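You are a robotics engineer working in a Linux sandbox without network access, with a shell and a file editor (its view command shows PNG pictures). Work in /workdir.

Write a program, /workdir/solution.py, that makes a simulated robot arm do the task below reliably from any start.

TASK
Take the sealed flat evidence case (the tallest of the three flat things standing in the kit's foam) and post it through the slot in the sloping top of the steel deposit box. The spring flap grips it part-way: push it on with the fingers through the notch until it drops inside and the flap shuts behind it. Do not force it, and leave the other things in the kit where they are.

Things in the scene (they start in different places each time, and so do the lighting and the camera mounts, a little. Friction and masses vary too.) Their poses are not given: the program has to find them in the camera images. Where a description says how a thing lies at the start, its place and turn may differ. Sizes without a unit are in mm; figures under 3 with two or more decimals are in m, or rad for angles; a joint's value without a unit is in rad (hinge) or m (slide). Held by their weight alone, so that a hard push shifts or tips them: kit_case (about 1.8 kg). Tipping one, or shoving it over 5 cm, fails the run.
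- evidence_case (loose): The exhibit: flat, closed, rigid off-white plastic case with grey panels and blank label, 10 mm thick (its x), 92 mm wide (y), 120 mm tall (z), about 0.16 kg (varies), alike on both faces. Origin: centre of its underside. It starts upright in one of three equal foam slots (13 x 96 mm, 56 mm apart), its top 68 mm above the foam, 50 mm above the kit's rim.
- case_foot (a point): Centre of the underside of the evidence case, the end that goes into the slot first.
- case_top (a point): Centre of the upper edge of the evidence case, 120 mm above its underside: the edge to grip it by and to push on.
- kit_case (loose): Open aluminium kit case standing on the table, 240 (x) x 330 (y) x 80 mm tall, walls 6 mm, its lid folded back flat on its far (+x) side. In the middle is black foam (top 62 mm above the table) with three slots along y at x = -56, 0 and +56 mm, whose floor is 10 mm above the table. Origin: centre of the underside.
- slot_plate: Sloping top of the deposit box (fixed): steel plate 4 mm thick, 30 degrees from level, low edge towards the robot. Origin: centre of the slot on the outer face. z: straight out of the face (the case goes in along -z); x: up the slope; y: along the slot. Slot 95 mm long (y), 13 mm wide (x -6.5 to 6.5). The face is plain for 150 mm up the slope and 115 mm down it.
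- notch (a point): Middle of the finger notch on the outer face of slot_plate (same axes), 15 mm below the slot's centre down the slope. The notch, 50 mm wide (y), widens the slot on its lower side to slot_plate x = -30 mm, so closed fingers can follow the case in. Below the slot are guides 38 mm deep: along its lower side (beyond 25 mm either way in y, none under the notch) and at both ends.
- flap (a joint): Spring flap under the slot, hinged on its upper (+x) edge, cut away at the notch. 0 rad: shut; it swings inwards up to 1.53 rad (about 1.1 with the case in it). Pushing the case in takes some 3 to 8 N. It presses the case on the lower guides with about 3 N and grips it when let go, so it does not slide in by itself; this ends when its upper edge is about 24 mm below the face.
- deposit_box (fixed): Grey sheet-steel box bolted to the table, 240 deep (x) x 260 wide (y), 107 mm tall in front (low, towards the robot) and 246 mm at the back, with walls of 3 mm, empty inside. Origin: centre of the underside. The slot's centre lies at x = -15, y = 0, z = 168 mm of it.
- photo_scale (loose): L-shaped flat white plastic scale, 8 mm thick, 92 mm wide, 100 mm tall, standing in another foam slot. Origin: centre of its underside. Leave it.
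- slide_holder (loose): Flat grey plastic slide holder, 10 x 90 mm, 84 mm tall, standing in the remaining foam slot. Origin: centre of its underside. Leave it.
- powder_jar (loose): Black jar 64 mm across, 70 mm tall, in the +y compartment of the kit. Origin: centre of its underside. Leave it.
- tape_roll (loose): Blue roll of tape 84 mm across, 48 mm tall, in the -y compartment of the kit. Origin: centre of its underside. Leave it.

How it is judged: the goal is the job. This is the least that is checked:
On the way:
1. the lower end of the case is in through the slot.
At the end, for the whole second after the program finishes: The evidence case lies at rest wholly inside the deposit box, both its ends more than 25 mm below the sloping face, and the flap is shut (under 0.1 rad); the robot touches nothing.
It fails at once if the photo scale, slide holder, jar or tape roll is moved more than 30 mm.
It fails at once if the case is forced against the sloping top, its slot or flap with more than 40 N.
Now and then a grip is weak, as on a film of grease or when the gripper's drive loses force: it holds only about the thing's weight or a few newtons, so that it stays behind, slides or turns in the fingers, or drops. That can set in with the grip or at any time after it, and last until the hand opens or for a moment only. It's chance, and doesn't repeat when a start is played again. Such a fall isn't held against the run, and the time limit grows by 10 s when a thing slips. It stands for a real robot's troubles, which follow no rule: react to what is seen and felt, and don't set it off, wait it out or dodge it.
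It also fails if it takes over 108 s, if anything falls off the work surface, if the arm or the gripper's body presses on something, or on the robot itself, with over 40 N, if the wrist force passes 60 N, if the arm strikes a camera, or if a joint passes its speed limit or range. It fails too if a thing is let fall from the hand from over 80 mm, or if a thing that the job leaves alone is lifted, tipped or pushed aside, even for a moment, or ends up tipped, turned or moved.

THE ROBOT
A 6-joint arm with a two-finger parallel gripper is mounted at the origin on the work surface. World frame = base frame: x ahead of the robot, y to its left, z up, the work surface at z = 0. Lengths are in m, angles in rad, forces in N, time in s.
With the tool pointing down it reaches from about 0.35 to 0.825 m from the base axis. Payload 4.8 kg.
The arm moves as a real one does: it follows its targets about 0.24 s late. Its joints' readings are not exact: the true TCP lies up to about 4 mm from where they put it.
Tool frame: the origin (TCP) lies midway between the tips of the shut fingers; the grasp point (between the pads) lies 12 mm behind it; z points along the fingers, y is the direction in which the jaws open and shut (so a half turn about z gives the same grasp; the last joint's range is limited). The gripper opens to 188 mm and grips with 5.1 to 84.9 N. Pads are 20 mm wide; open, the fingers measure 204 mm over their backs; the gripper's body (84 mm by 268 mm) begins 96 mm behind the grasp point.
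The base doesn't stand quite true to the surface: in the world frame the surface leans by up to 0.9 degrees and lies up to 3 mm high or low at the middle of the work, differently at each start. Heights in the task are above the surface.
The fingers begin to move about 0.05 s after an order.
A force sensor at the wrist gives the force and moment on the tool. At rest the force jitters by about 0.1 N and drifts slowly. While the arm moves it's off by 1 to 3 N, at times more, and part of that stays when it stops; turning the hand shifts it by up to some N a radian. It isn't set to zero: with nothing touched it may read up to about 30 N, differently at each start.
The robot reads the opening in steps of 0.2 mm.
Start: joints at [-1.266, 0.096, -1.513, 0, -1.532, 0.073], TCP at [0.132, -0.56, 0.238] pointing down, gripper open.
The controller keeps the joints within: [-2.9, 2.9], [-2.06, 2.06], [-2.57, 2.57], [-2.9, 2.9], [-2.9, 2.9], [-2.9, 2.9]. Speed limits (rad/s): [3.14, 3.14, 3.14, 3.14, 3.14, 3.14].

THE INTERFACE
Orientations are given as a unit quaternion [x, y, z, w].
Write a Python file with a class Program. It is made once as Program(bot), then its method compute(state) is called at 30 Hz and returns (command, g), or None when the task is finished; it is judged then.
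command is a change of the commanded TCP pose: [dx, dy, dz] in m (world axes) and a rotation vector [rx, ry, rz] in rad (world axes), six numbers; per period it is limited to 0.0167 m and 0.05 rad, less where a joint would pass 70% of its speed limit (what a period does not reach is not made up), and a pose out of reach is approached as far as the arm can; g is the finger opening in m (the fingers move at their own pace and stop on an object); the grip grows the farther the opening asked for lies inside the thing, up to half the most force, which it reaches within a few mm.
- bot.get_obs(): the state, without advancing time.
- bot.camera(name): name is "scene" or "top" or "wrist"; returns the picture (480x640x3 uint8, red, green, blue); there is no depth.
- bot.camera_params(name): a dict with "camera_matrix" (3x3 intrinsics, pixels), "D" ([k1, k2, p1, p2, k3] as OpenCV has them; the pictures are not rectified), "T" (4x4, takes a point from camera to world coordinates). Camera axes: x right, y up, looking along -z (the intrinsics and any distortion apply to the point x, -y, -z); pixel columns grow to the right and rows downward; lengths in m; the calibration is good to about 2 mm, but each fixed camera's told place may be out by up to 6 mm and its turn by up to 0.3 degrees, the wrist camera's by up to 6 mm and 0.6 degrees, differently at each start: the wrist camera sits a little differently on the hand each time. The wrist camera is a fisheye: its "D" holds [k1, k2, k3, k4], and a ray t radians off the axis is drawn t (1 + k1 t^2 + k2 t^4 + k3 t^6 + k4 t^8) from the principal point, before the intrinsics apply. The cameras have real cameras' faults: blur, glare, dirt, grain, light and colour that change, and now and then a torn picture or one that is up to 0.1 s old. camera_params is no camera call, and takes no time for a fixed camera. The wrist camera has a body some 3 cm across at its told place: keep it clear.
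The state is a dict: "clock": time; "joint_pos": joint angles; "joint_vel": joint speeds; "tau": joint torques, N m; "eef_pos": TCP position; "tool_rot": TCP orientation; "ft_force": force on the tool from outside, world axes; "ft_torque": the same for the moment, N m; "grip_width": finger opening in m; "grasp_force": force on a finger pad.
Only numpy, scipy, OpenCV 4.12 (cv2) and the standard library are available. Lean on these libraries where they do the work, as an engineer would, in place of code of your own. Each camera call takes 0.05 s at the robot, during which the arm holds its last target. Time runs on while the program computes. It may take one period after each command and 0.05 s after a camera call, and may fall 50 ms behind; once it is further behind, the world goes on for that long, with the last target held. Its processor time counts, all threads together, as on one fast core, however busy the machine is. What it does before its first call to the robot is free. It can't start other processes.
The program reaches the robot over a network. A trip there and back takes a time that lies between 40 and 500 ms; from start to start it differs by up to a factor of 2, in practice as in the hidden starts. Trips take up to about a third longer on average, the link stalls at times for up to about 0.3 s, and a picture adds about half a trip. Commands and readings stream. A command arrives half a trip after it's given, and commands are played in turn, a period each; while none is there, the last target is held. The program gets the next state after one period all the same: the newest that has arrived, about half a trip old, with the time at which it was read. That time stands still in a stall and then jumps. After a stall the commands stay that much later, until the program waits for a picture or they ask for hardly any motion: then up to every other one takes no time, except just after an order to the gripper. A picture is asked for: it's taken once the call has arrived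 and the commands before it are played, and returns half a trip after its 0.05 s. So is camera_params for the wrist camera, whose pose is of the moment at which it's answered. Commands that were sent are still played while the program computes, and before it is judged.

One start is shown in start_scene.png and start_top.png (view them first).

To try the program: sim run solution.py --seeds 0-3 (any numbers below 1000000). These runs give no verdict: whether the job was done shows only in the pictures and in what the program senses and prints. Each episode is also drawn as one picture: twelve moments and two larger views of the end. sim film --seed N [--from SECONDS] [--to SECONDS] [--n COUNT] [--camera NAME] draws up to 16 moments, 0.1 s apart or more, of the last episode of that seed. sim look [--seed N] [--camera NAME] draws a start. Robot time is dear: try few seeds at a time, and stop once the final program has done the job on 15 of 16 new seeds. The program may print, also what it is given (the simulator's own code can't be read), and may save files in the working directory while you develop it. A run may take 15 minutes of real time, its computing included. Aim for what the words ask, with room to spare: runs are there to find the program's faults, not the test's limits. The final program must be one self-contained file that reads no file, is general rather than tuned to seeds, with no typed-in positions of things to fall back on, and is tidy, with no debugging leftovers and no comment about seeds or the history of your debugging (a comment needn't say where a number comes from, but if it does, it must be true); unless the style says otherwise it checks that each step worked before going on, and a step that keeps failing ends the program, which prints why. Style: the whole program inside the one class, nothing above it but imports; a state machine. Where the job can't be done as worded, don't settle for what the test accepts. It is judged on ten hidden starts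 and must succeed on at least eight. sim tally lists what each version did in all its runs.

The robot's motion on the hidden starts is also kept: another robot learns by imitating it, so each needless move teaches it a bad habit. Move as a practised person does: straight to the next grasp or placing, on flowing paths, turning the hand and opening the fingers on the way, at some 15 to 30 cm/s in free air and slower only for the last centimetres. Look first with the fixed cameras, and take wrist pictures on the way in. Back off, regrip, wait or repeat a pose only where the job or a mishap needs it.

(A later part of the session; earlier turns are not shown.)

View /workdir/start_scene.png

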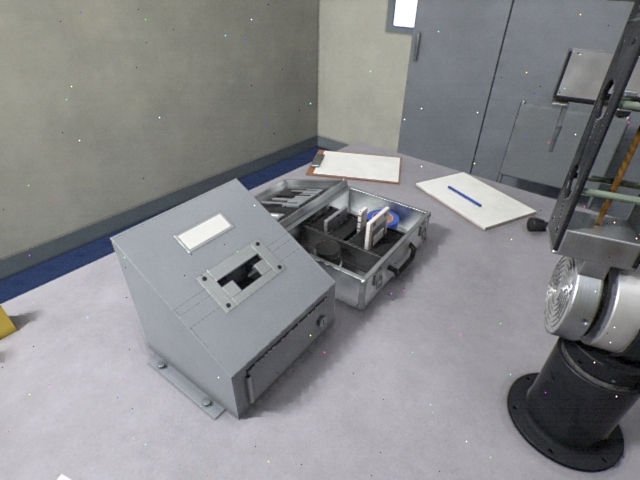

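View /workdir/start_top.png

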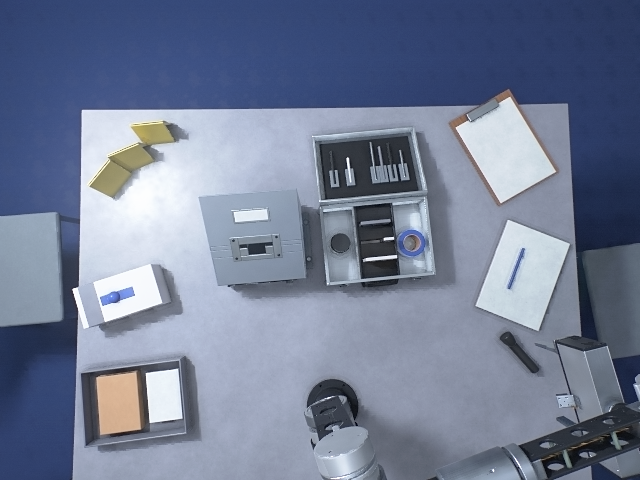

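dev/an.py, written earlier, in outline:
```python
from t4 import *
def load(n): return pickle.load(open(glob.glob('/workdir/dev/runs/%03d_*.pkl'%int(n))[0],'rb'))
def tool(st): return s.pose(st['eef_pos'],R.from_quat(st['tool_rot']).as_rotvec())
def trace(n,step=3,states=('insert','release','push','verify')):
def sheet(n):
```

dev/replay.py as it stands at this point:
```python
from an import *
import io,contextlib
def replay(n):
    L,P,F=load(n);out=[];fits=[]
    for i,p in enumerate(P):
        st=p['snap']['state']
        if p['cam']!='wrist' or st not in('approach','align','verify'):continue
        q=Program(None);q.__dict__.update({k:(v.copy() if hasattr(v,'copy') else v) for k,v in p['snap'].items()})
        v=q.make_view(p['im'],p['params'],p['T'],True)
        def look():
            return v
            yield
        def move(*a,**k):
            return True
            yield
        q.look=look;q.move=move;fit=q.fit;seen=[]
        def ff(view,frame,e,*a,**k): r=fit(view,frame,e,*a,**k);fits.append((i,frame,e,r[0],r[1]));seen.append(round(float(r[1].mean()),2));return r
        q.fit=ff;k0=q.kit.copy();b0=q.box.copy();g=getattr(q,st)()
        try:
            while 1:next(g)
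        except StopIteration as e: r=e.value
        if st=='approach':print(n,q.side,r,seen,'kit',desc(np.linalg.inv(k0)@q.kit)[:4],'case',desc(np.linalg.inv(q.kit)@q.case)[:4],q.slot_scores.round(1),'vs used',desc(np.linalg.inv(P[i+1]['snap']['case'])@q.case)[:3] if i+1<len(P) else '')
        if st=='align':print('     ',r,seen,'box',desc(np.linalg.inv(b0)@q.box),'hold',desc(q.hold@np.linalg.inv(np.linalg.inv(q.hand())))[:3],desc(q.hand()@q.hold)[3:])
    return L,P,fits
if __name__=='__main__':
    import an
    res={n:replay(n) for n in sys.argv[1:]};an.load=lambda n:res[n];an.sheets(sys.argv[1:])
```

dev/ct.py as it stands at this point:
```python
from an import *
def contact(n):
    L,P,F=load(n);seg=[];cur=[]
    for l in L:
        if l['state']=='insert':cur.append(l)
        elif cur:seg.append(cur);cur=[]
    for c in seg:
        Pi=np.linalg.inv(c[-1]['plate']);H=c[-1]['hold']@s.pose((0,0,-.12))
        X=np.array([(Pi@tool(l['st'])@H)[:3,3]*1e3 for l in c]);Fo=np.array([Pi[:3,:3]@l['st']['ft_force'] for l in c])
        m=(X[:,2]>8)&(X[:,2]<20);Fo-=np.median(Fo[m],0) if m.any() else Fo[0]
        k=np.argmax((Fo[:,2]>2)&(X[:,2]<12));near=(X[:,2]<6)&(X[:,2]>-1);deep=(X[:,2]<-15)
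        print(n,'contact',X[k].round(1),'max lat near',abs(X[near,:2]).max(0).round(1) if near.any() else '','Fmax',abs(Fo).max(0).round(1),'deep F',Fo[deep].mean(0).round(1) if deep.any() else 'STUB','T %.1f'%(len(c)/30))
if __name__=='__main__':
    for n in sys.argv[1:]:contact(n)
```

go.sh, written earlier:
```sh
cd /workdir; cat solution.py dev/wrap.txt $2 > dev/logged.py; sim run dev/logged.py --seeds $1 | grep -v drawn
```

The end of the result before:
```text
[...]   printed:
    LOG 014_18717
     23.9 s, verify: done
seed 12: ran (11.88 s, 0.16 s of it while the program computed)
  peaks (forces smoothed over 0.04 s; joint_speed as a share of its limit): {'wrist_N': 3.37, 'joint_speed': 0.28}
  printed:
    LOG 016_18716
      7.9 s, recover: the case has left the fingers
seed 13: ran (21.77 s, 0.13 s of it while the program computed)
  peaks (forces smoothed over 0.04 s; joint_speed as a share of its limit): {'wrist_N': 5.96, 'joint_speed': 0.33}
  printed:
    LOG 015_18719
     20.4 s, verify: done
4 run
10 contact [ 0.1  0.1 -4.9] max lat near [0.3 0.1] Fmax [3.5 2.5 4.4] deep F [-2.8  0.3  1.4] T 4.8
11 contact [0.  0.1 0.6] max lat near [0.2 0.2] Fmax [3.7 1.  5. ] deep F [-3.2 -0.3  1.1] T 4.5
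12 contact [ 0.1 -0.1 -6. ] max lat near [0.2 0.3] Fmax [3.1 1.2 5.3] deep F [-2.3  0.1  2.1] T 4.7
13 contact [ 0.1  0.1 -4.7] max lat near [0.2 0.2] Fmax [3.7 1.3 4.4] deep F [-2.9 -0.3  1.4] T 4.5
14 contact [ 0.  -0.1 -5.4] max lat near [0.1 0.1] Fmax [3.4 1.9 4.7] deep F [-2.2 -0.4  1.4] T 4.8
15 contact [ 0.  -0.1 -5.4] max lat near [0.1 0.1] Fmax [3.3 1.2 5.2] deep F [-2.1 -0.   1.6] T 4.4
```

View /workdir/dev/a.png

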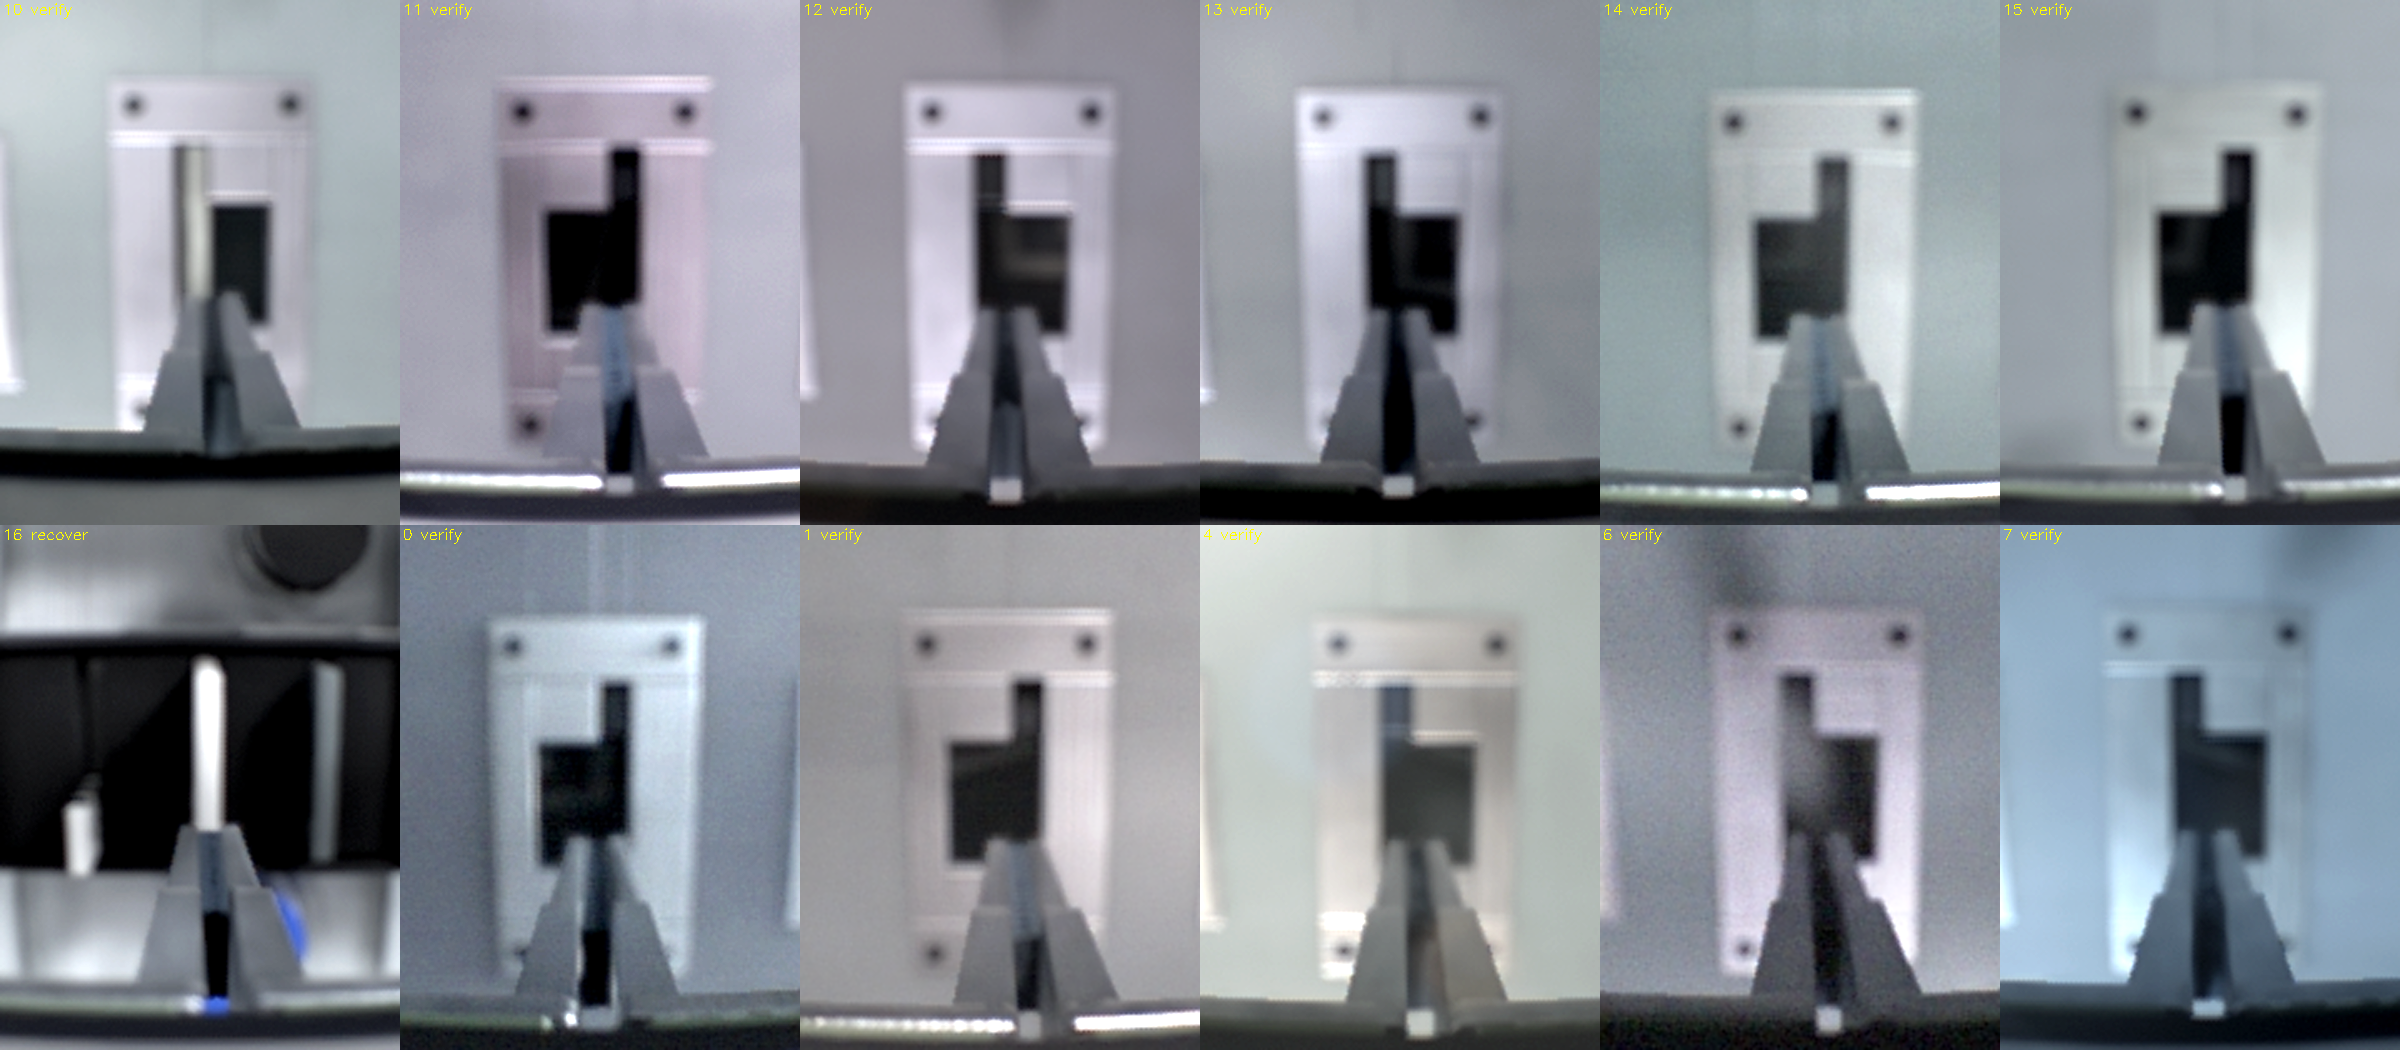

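```bash
cd /workdir/dev; python3 - <<'E'
from an import *
L,P,F=load(16)
for l in L[::2]:
    st=l['st']
    if l['state'] in('grasp','carry','recover'): print(l['state'],'%.2f'%st['clock'],l['target'][:3,3],st['eef_pos'],st['ft_force'].round(1),'%.1f %.1f'%(st['grip_width']*1e3,st['grasp_force']))
for n in range(16):
    L,P,F=load(n);g=[l['st']['grasp_force'] for l in L if l['state'] in('carry','align','insert')];print(n,round(min(g),1),end='; ')
E
sim tally
```

```text
grasp 4.66 [ 0.5302 -0.2062  0.1699] [ 0.5262 -0.2065  0.1702] [ 6.8 21.5 -7.1] 36.1 0.0
grasp 5.25 [ 0.5303 -0.2063  0.1687] [ 0.5299 -0.2062  0.17  ] [ 6.7 21.4 -6.7] 36.1 0.0
grasp 5.32 [ 0.5305 -0.2069  0.1651] [ 0.53   -0.2062  0.17  ] [ 6.6 21.6 -6.7] 36.1 0.0
grasp 5.38 [ 0.5308 -0.2077  0.1596] [ 0.53   -0.2062  0.17  ] [ 6.4 21.7 -6.4] 36.1 0.0
grasp 5.45 [ 0.5312 -0.2086  0.1534] [ 0.53   -0.2062  0.1701] [ 6.6 21.6 -6.8] 36.1 0.0
grasp 5.52 [ 0.5315 -0.2093  0.1464] [ 0.5301 -0.2062  0.17  ] [ 6.7 21.3 -6.8] 36.1 0.0
grasp 5.58 [ 0.5316 -0.2096  0.1395] [ 0.5301 -0.2062  0.1701] [ 6.6 21.4 -6.8] 36.1 0.0
grasp 5.64 [ 0.5316 -0.2097  0.1335] [ 0.5301 -0.2062  0.17  ] [ 6.6 21.7 -7. ] 36.1 0.0
grasp 5.72 [ 0.5316 -0.2097  0.1278] [ 0.5306 -0.2063  0.1697] [ 6.5 21.5 -6.9] 36.1 0.0
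grasp 5.78 [ 0.5316 -0.2097  0.122 ] [ 0.5317 -0.2067  0.169 ] [ 6.6 21.8 -6.1] 36.1 0.0
grasp 5.85 [ 0.5316 -0.2097  0.1163] [ 0.5332 -0.2072  0.1673] [ 7.5 20.6 -5.1] 36.1 0.0
grasp 5.92 [ 0.5316 -0.2097  0.111 ] [ 0.5335 -0.2072  0.1628] [ 7.  21.5 -5.9] 36.1 0.0
grasp 5.98 [ 0.5316 -0.2097  0.1076] [ 0.5333 -0.2072  0.1568] [ 6.7 21.2 -6.6] 36.1 0.0
grasp 6.05 [ 0.5316 -0.2097  0.1064] [ 0.5331 -0.2073  0.1503] [ 7.1 22.  -6.8] 36.1 0.0
grasp 6.12 [ 0.5316 -0.2097  0.1063] [ 0.5327 -0.2078  0.1439] [ 6.5 20.8 -5.9] 36.1 0.0
grasp 6.18 [ 0.5316 -0.2097  0.1063] [ 0.5324 -0.2083  0.1377] [ 6.2 21.7 -6.3] 36.1 0.0
grasp 6.25 [ 0.5316 -0.2097  0.1063] [ 0.5322 -0.2087  0.1318] [ 6.1 21.9 -6.7] 36.1 0.0
grasp 6.32 [ 0.5316 -0.2097  0.1063] [ 0.532  -0.209   0.1261] [ 6.4 21.3 -7.2] 36.1 0.0
grasp 6.38 [ 0.5316 -0.2097  0.1063] [ 0.5319 -0.2092  0.1213] [ 7.  21.3 -7.1] 36.1 0.0
grasp 6.45 [ 0.5316 -0.2097  0.1063] [ 0.5317 -0.2094  0.1159] [ 7.2 21.3 -7.8] 36.1 0.0
grasp 6.51 [ 0.5316 -0.2097  0.1063] [ 0.5315 -0.2095  0.1127] [ 6.4 20.8 -7.4] 36.1 0.0
grasp 6.58 [ 0.5316 -0.2097  0.1063] [ 0.5315 -0.2096  0.1101] [ 6.4 21.1 -7. ] 36.1 0.0
grasp 6.64 [ 0.5316 -0.2097  0.1063] [ 0.5316 -0.2097  0.1088] [ 6.9 21.2 -6.6] 36.1 0.0
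grasp 6.71 [ 0.5316 -0.2097  0.1063] [ 0.5316 -0.2097  0.1079] [ 6.7 21.1 -6.3] 36.1 0.0
grasp 6.78 [ 0.5316 -0.2097  0.1063] [ 0.5316 -0.2097  0.1073] [ 6.8 21.8 -6.2] 33.3 0.0
grasp 6.85 [ 0.5316 -0.2097  0.1063] [ 0.5316 -0.2097  0.107 ] [ 6.8 21.7 -6.4] 21.1 0.0
carry 6.92 [ 0.5316 -0.2097  0.1064] [ 0.532  -0.2098  0.1069] [ 9.2 22.3 -7.6] 9.7 42.4
carry 6.97 [ 0.5316 -0.2097  0.107 ] [ 0.5319 -0.2099  0.1068] [ 7.6 21.7 -5.9] 9.7 42.4
carry 7.05 [ 0.5316 -0.2097  0.1093] [ 0.5319 -0.2099  0.1068] [ 8.  21.8 -6.1] 9.7 42.4
carry 7.12 [ 0.5316 -0.2097  0.1144] [ 0.532  -0.2099  0.1069] [ 8.1 21.6 -5.9] 9.9 13.4
carry 7.18 [ 0.5316 -0.2097  0.1226] [ 0.532  -0.2099  0.1069] [ 7.6 21.6 -6.1] 9.9 4.4
carry 7.25 [ 0.5316 -0.2097  0.1331] [ 0.5318 -0.2099  0.1067] [ 7.5 21.3 -5.7] 9.9 4.2
carry 7.32 [ 0.5316 -0.2097  0.1447] [ 0.5317 -0.2098  0.1066] [ 7.3 21.7 -6. ] 10.1 4.1
carry 7.38 [ 0.5316 -0.2097  0.1566] [ 0.5316 -0.2098  0.1065] [ 7.5 21.5 -5.8] 10.1 4.1
carry 7.45 [ 0.5316 -0.2097  0.1684] [ 0.5317 -0.2098  0.1065] [ 7.5 21.4 -5.9] 10.1 4.1
carry 7.52 [ 0.5316 -0.2097  0.1802] [ 0.5316 -0.2098  0.1065] [ 8.3 21.2 -6.2] 10.1 4.1
carry 7.58 [ 0.5316 -0.2097  0.192 ] [ 0.5299 -0.2093  0.1066] [ 7.4 21.1 -6.7] 10.3 4.1
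carry 7.65 [ 0.5316 -0.2097  0.2038] [ 0.5285 -0.2088  0.1088] [ 7.1 21.6 -8.6] 10.8 4.1
carry 7.71 [ 0.5316 -0.2096  0.2151] [ 0.5287 -0.2089  0.1146] [ 7.6 21.5 -7.5] 10.6 4.1
carry 7.78 [ 0.5315 -0.2089  0.2249] [ 0.5298 -0.2092  0.1256] [ 7.8 21.5 -6.8] 10.1 4.1
carry 7.85 [ 0.531  -0.207   0.2327] [ 0.5304 -0.2094  0.1366] [ 7.6 21.5 -7.2] 7.6 0.0
recover 7.91 [ 0.531  -0.207   0.2327] [ 0.5309 -0.2096  0.1467] [ 6.7 21.4 -6.7] 2.3 0.0
recover 7.98 [ 0.531  -0.207   0.2327] [ 0.5314 -0.2097  0.1599] [ 6.4 21.4 -6.6] 0.4 0.0
recover 8.05 [ 0.531  -0.207   0.2327] [ 0.5315 -0.2098  0.1714] [ 5.8 21.5 -7.5] 0.4 0.0
recover 8.12 [ 0.531  -0.207   0.2327] [ 0.5316 -0.2098  0.183 ] [ 6.  21.8 -6.7] 0.4 0.0
recover 8.18 [ 0.531  -0.207   0.2327] [ 0.5316 -0.2098  0.1944] [ 7.3 21.2 -7.3] 0.4 0.0
recover 8.25 [ 0.531  -0.207   0.2327] [ 0.5315 -0.2098  0.2053] [ 8.4 21.6 -6.5] 0.4 0.0
recover 8.32 [ 0.531  -0.207   0.2327] [ 0.5313 -0.2097  0.2149] [ 6.9 21.  -5.9] 0.4 0.0
recover 8.38 [ 0.531  -0.207   0.2327] [ 0.531  -0.2096  0.2211] [ 6.9 21.  -6.1] 0.4 0.0
recover 8.45 [ 0.531  -0.207   0.2327] [ 0.5306 -0.2095  0.226 ] [ 7.  22.1 -6.2] 0.4 0.0
recover 8.51 [ 0.531  -0.207   0.2327] [ 0.5303 -0.2093  0.2282] [ 6.9 21.7 -6.6] 0.4 0.0
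recover 8.58 [ 0.531  -0.207   0.2327] [ 0.5302 -0.2087  0.23  ] [ 6.5 21.4 -6.7] 0.4 0.0
recover 8.65 [ 0.531  -0.207   0.2327] [ 0.5303 -0.2083  0.2309] [ 6.7 21.6 -6.5] 0.4 0.0
recover 8.72 [ 0.531  -0.207   0.2327] [ 0.5304 -0.2079  0.2316] [ 6.7 21.8 -6.7] 0.4 0.0
recover 8.78 [ 0.531  -0.207   0.2327] [ 0.5305 -0.2077  0.2319] [ 6.6 21.8 -6.9] 0.4 0.0
recover 8.84 [ 0.531  -0.207   0.2327] [ 0.5306 -0.2075  0.2322] [ 6.5 21.8 -6.6] 0.4 0.0
0 42.4; 1 42.4; 2 42.3; 3 42.4; 4 42.4; 5 42.4; 6 42.4; 7 42.4; 8 42.4; 9 42.4; 10 42.4; 11 42.3; 12 42.4; 13 42.4; 14 42.4; 15 42.4; version 1, dev/probe0.py: 1 runs, on seeds 0; peak wrist force 2 N, highest fall 0 mm, largest shift of a thing to be left alone 0 mm
version 2, dev/probe0.py: 11 runs, on seeds 1-11; peak wrist force 2 N, highest fall 0 mm, largest shift of a thing to be left alone 0 mm
version 3, dev/probe1.py: 1 runs, on seeds 0; peak wrist force 3 N, highest fall 0 mm, largest shift of a thing to be left alone 0 mm
version 4, dev/probe2.py: 2 runs, on seeds 0-1; peak wrist force 44 N, highest fall 0 mm, largest shift of a thing to be left alone 0 mm
version 5, dev/logged.py: 2 runs, on seeds 0-1; peak wrist force 2 N, highest fall 0 mm, largest shift of a thing to be left alone 0 mm
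version 6, dev/logged.py: 2 runs, on seeds 0-1; peak wrist force 8 N, highest fall 25 mm, largest shift of a thing to be left alone 0 mm
version 7, dev/logged.py: 8 runs, on seeds 2-9; peak wrist force 33 N, highest fall 22 mm, largest shift of a thing to be left alone 1 mm
version 8, dev/logged.py: 1 runs, on seeds 4; peak wrist force 4 N, highest fall 0 mm, largest shift of a thing to be left alone 0 mm
version 9, dev/logged.py: 6 runs, on seeds 3,8,10-13; peak wrist force 8 N, highest fall 26 mm, largest shift of a thing to be left alone 1 mm
The program as it stands hasn't run.
```

```bash
cd /workdir/dev; cat > drop.txt <<'E'
P2=Program
class Program(P2):
    t=0;done=False
    def compute(s,st):
        r=P2.compute(s,st)
        if r is not None and s.state in('carry','align') and not s.done:
            if s.t==0: s.when=WHEN[len(os.listdir('/workdir/dev/runs'))%len(WHEN)] ; s.when=WHEN[int(s.name.split('_')[1])%len(WHEN)] if PID else s.when; print('drop at',s.when)
            s.t+=1
            if s.when*30<s.t<s.when*30+9: return r[0],.0115
            if s.t>=s.when*30+9: s.done=True
        return r
E
i=0; for w in 1.0 1.3 1.6 1.9 2.2 2.5 2.9 1.45; do (cat drop.txt; echo "WHEN=[$w];PID=0") > d.txt; sh go.sh $((20+i))-$((20+i)) dev/d.txt | grep -v -e peaks -e printed -e '1 run'; i=$((i+1)); done; python3 - <<'E'
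from an import *
o=[]
for n in range(17,25):
    L,P,F=load(n);d={p['cam']:p['im'] for p in P}
    o.append(np.hstack([cv2.resize(d['top'][110:370,150:510],None,fx=1.5,fy=1.5),cv2.resize(d['scene'][110:440,80:480],(473,390))]))
save('a',np.vstack([np.hstack(o[i:i+2]) for i in range(0,len(o),2)]))
E
```

View /workdir/dev/a.png

```text
seed 20: ran (11.88 s, 0.1 s of it while the program computed)
    LOG 017_22282
    drop at 1.0
      8.0 s, recover: the case has left the fingers
seed 21: ran (15.57 s, 0.28 s of it while the program computed)
    LOG 018_23182
    drop at 1.3
     11.1 s, recover: the case has left the fingers
seed 22: ran (14.34 s, 0.15 s of it while the program computed)
    LOG 019_24095
    drop at 1.6
      9.9 s, recover: the case has left the fingers
seed 23: ran (15.13 s, 0.19 s of it while the program computed)
    LOG 020_24999
      6.6 s, approach: the case is not clear in the wrist picture
      8.1 s, approach: the case is not clear in the wrist picture
      9.4 s, approach: the case is not clear in the wrist picture
     10.8 s, approach: the case is not clear in the wrist picture
     12.2 s, approach: the case is not clear in the wrist picture
     13.6 s, approach: the case is not clear in the wrist picture
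     13.6 s, approach: giving up, step 'approach' keeps failing
seed 24: ran (15.04 s, 0.21 s of it while the program computed)
    LOG 021_26015
    drop at 2.2
     10.7 s, recover: the case has left the fingers
seed 25: ran (25.39 s, 0.19 s of it while the program computed)
    LOG 022_26920
    drop at 2.5
     23.9 s, verify: done
seed 26: ran (23.77 s, 0.12 s of it while the program computed)
    LOG 023_27792
    drop at 2.9
     22.3 s, verify: done
seed 27: ran (12.71 s, 0.12 s of it while the program computed)
    LOG 024_28664
    drop at 1.45
      8.8 s, recover: the case has left the fingers
Traceback (most recent call last):
  File "<stdin>", line 5, in <module>
KeyError: 'scene'
```

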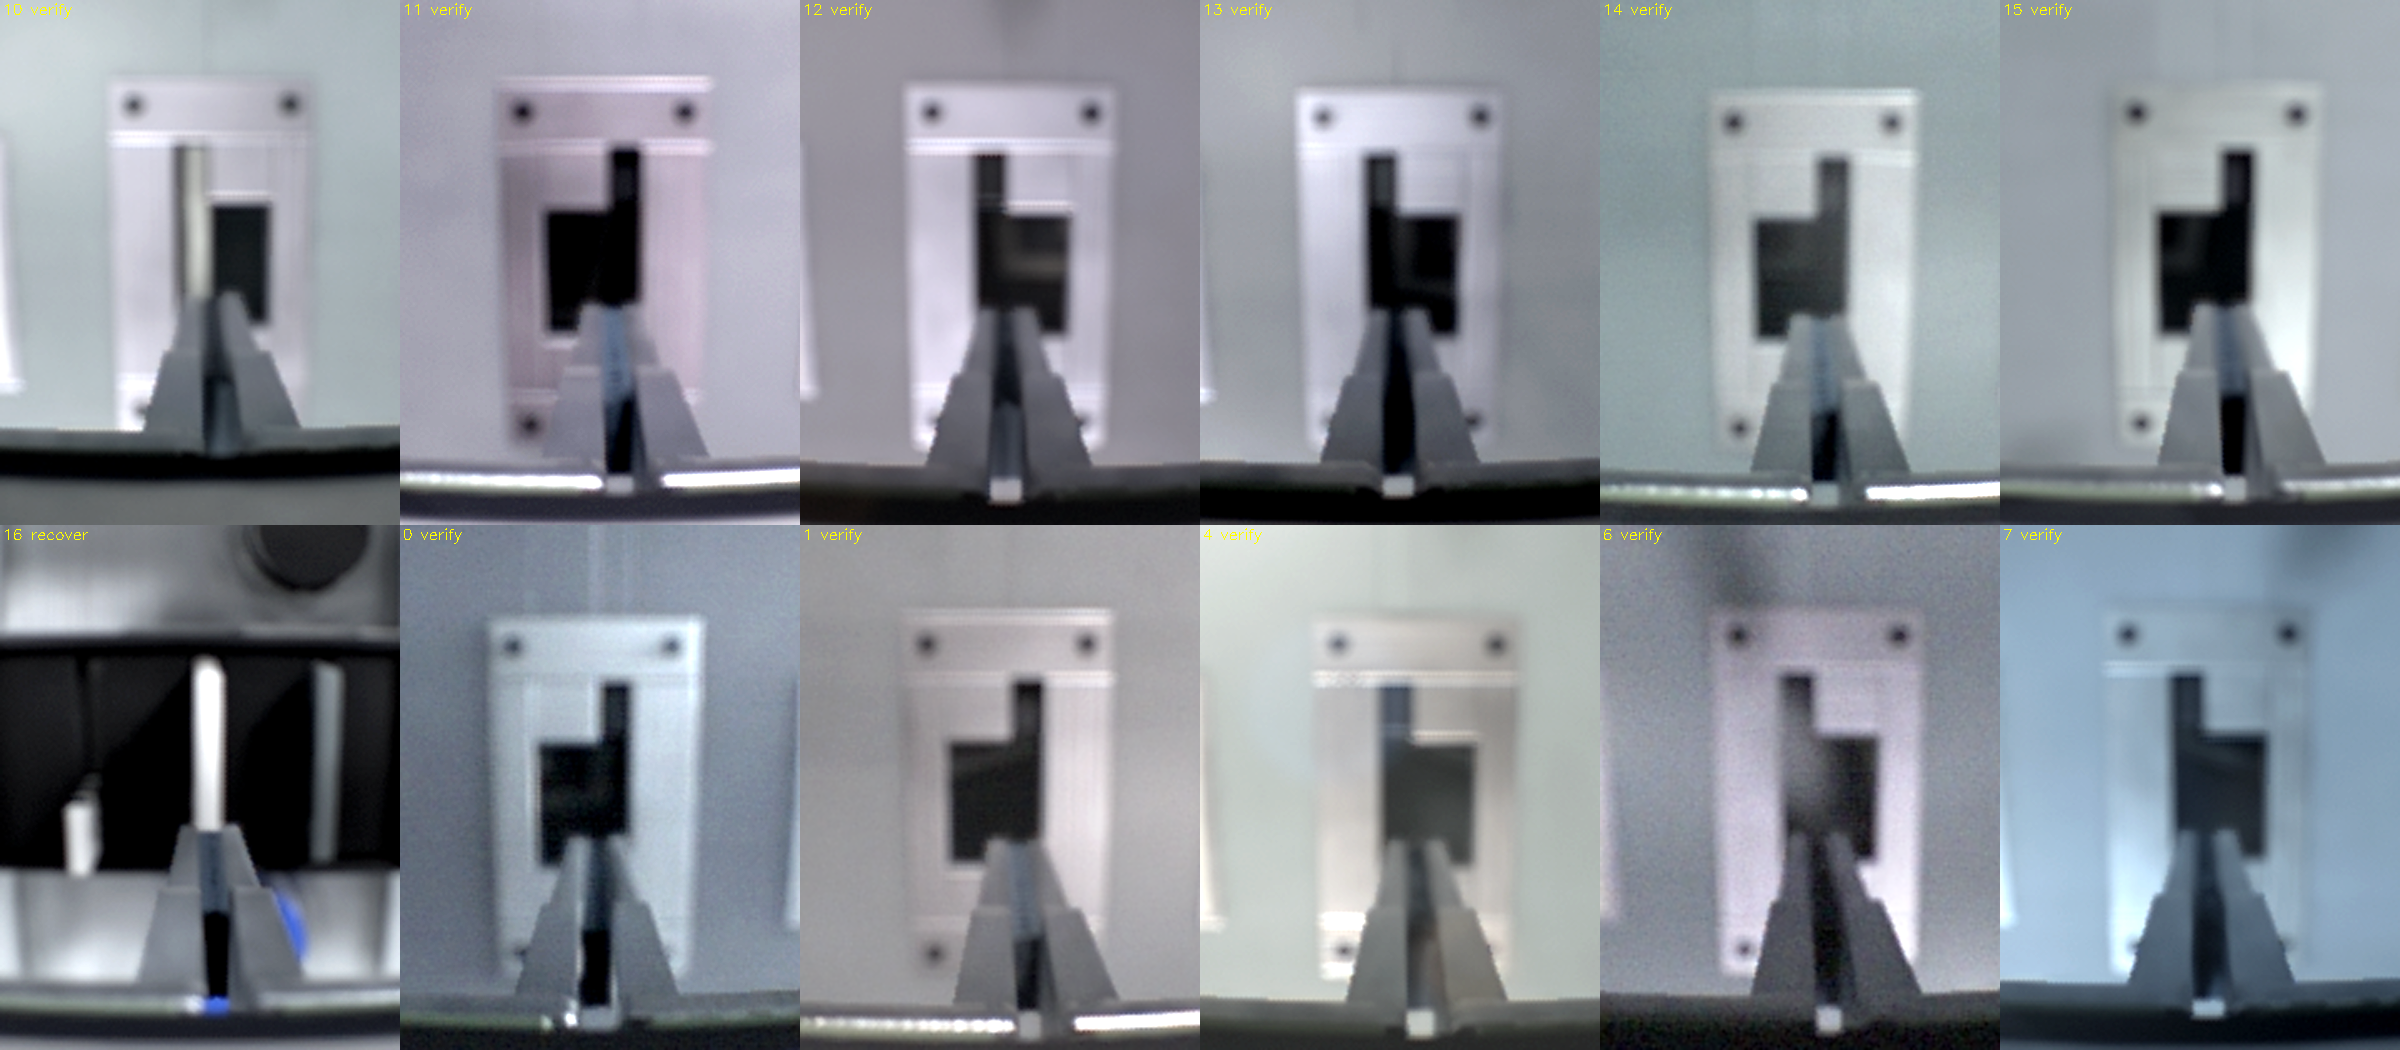

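```bash
cd /workdir/dev; python3 - <<'E'
from an import *
o=[]
for n in (17,18,19,21,24):
    L,P,F=load(n);d={p['cam']:p['im'] for p in P}
    o.append(np.hstack([cv2.resize(d['top'][110:370,150:510],None,fx=1.5,fy=1.5),cv2.resize(d['scene'][110:440,80:480],(473,390))]))
x=sheet(20);L,P,F=load(20);o.append(cv2.resize(np.hstack([x[0],x[1],cv2.resize(P[2]['im'],(700,525))]),(1013,390)))
save('a',np.vstack([np.hstack(o[i:i+2]) for i in range(0,len(o),2)]))
E
python3 replay.py 20 >/tmp/r; cat /tmp/r; cp a.png b.png; python3 ct.py 22 23;  python3 - <<'E'
from an import *
o=[]
for n in (17,18,19,21,24):
    L,P,F=load(n);d={p['cam']:p['im'] for p in P}
    o.append(np.hstack([cv2.resize(d['top'][110:370,150:510],None,fx=1.5,fy=1.5),cv2.resize(d['scene'][110:440,80:480],(473,390))]))
x=sheet(20);L,P,F=load(20);o.append(cv2.resize(np.hstack([x[0],x[1],cv2.resize(P[2]['im'],(700,525))]),(1013,390)))
save('a',np.vstack([np.hstack(o[i:i+2]) for i in range(0,len(o),2)]))
E
```

View /workdir/dev/a.png

```text
  6.6 s, approach: the case is not clear in the wrist picture
20 -1 approach [0.97, 0.53] kit [-0.21  6.52 -2.07  0.22] case [ 0.18 -6.52 70.07 -0.22] [2.3 2.7 1.2] vs used [ 0. -0.  0.]
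  8.1 s, approach: the case is not clear in the wrist picture
20 -1 approach [0.97, 0.53] kit [-0.62  0.46  0.06  0.07] case [ 0.79 -6.98 70.01 -0.29] [3.9 4.5 1.9] vs used [ 0. -0.  0.]
  9.4 s, approach: the case is not clear in the wrist picture
20 -1 approach [0.97, 0.53] kit [ 0.01  0.01 -0.01 -0.  ] case [ 0.78 -7.   70.02 -0.29] [5.4 6.3 2.7] vs used [ 0. -0.  0.]
 10.8 s, approach: the case is not clear in the wrist picture
20 -1 approach [0.97, 0.53] kit [ 0.   -0.02  0.   -0.  ] case [ 0.78 -6.98 70.01 -0.29] [7.  8.1 3.5] vs used [ 0. -0.  0.]
 12.2 s, approach: the case is not clear in the wrist picture
20 -1 approach [0.97, 0.53] kit [0.   0.03 0.02 0.  ] case [ 0.78 -7.01 70.   -0.29] [8.6 9.8 4.3] vs used [ 0. -0.  0.]
 13.6 s, approach: the case is not clear in the wrist picture
20 -1 approach [0.97, 0.53] kit [-0.01 -0.02 -0.02 -0.  ] case [ 0.78 -6.99 70.01 -0.29] [10.1 11.6  5.1] vs used 
22 contact [0.4 0.4 1.9] max lat near [0.5 0.4] Fmax [4.5 1.3 5.2] deep F [-3.5 -0.2  1.2] T 4.7
23 contact [0.2 0.  0.7] max lat near [0.6 0.2] Fmax [3.5 2.7 4.8] deep F [-2.6 -0.2  1.2] T 4.7
```

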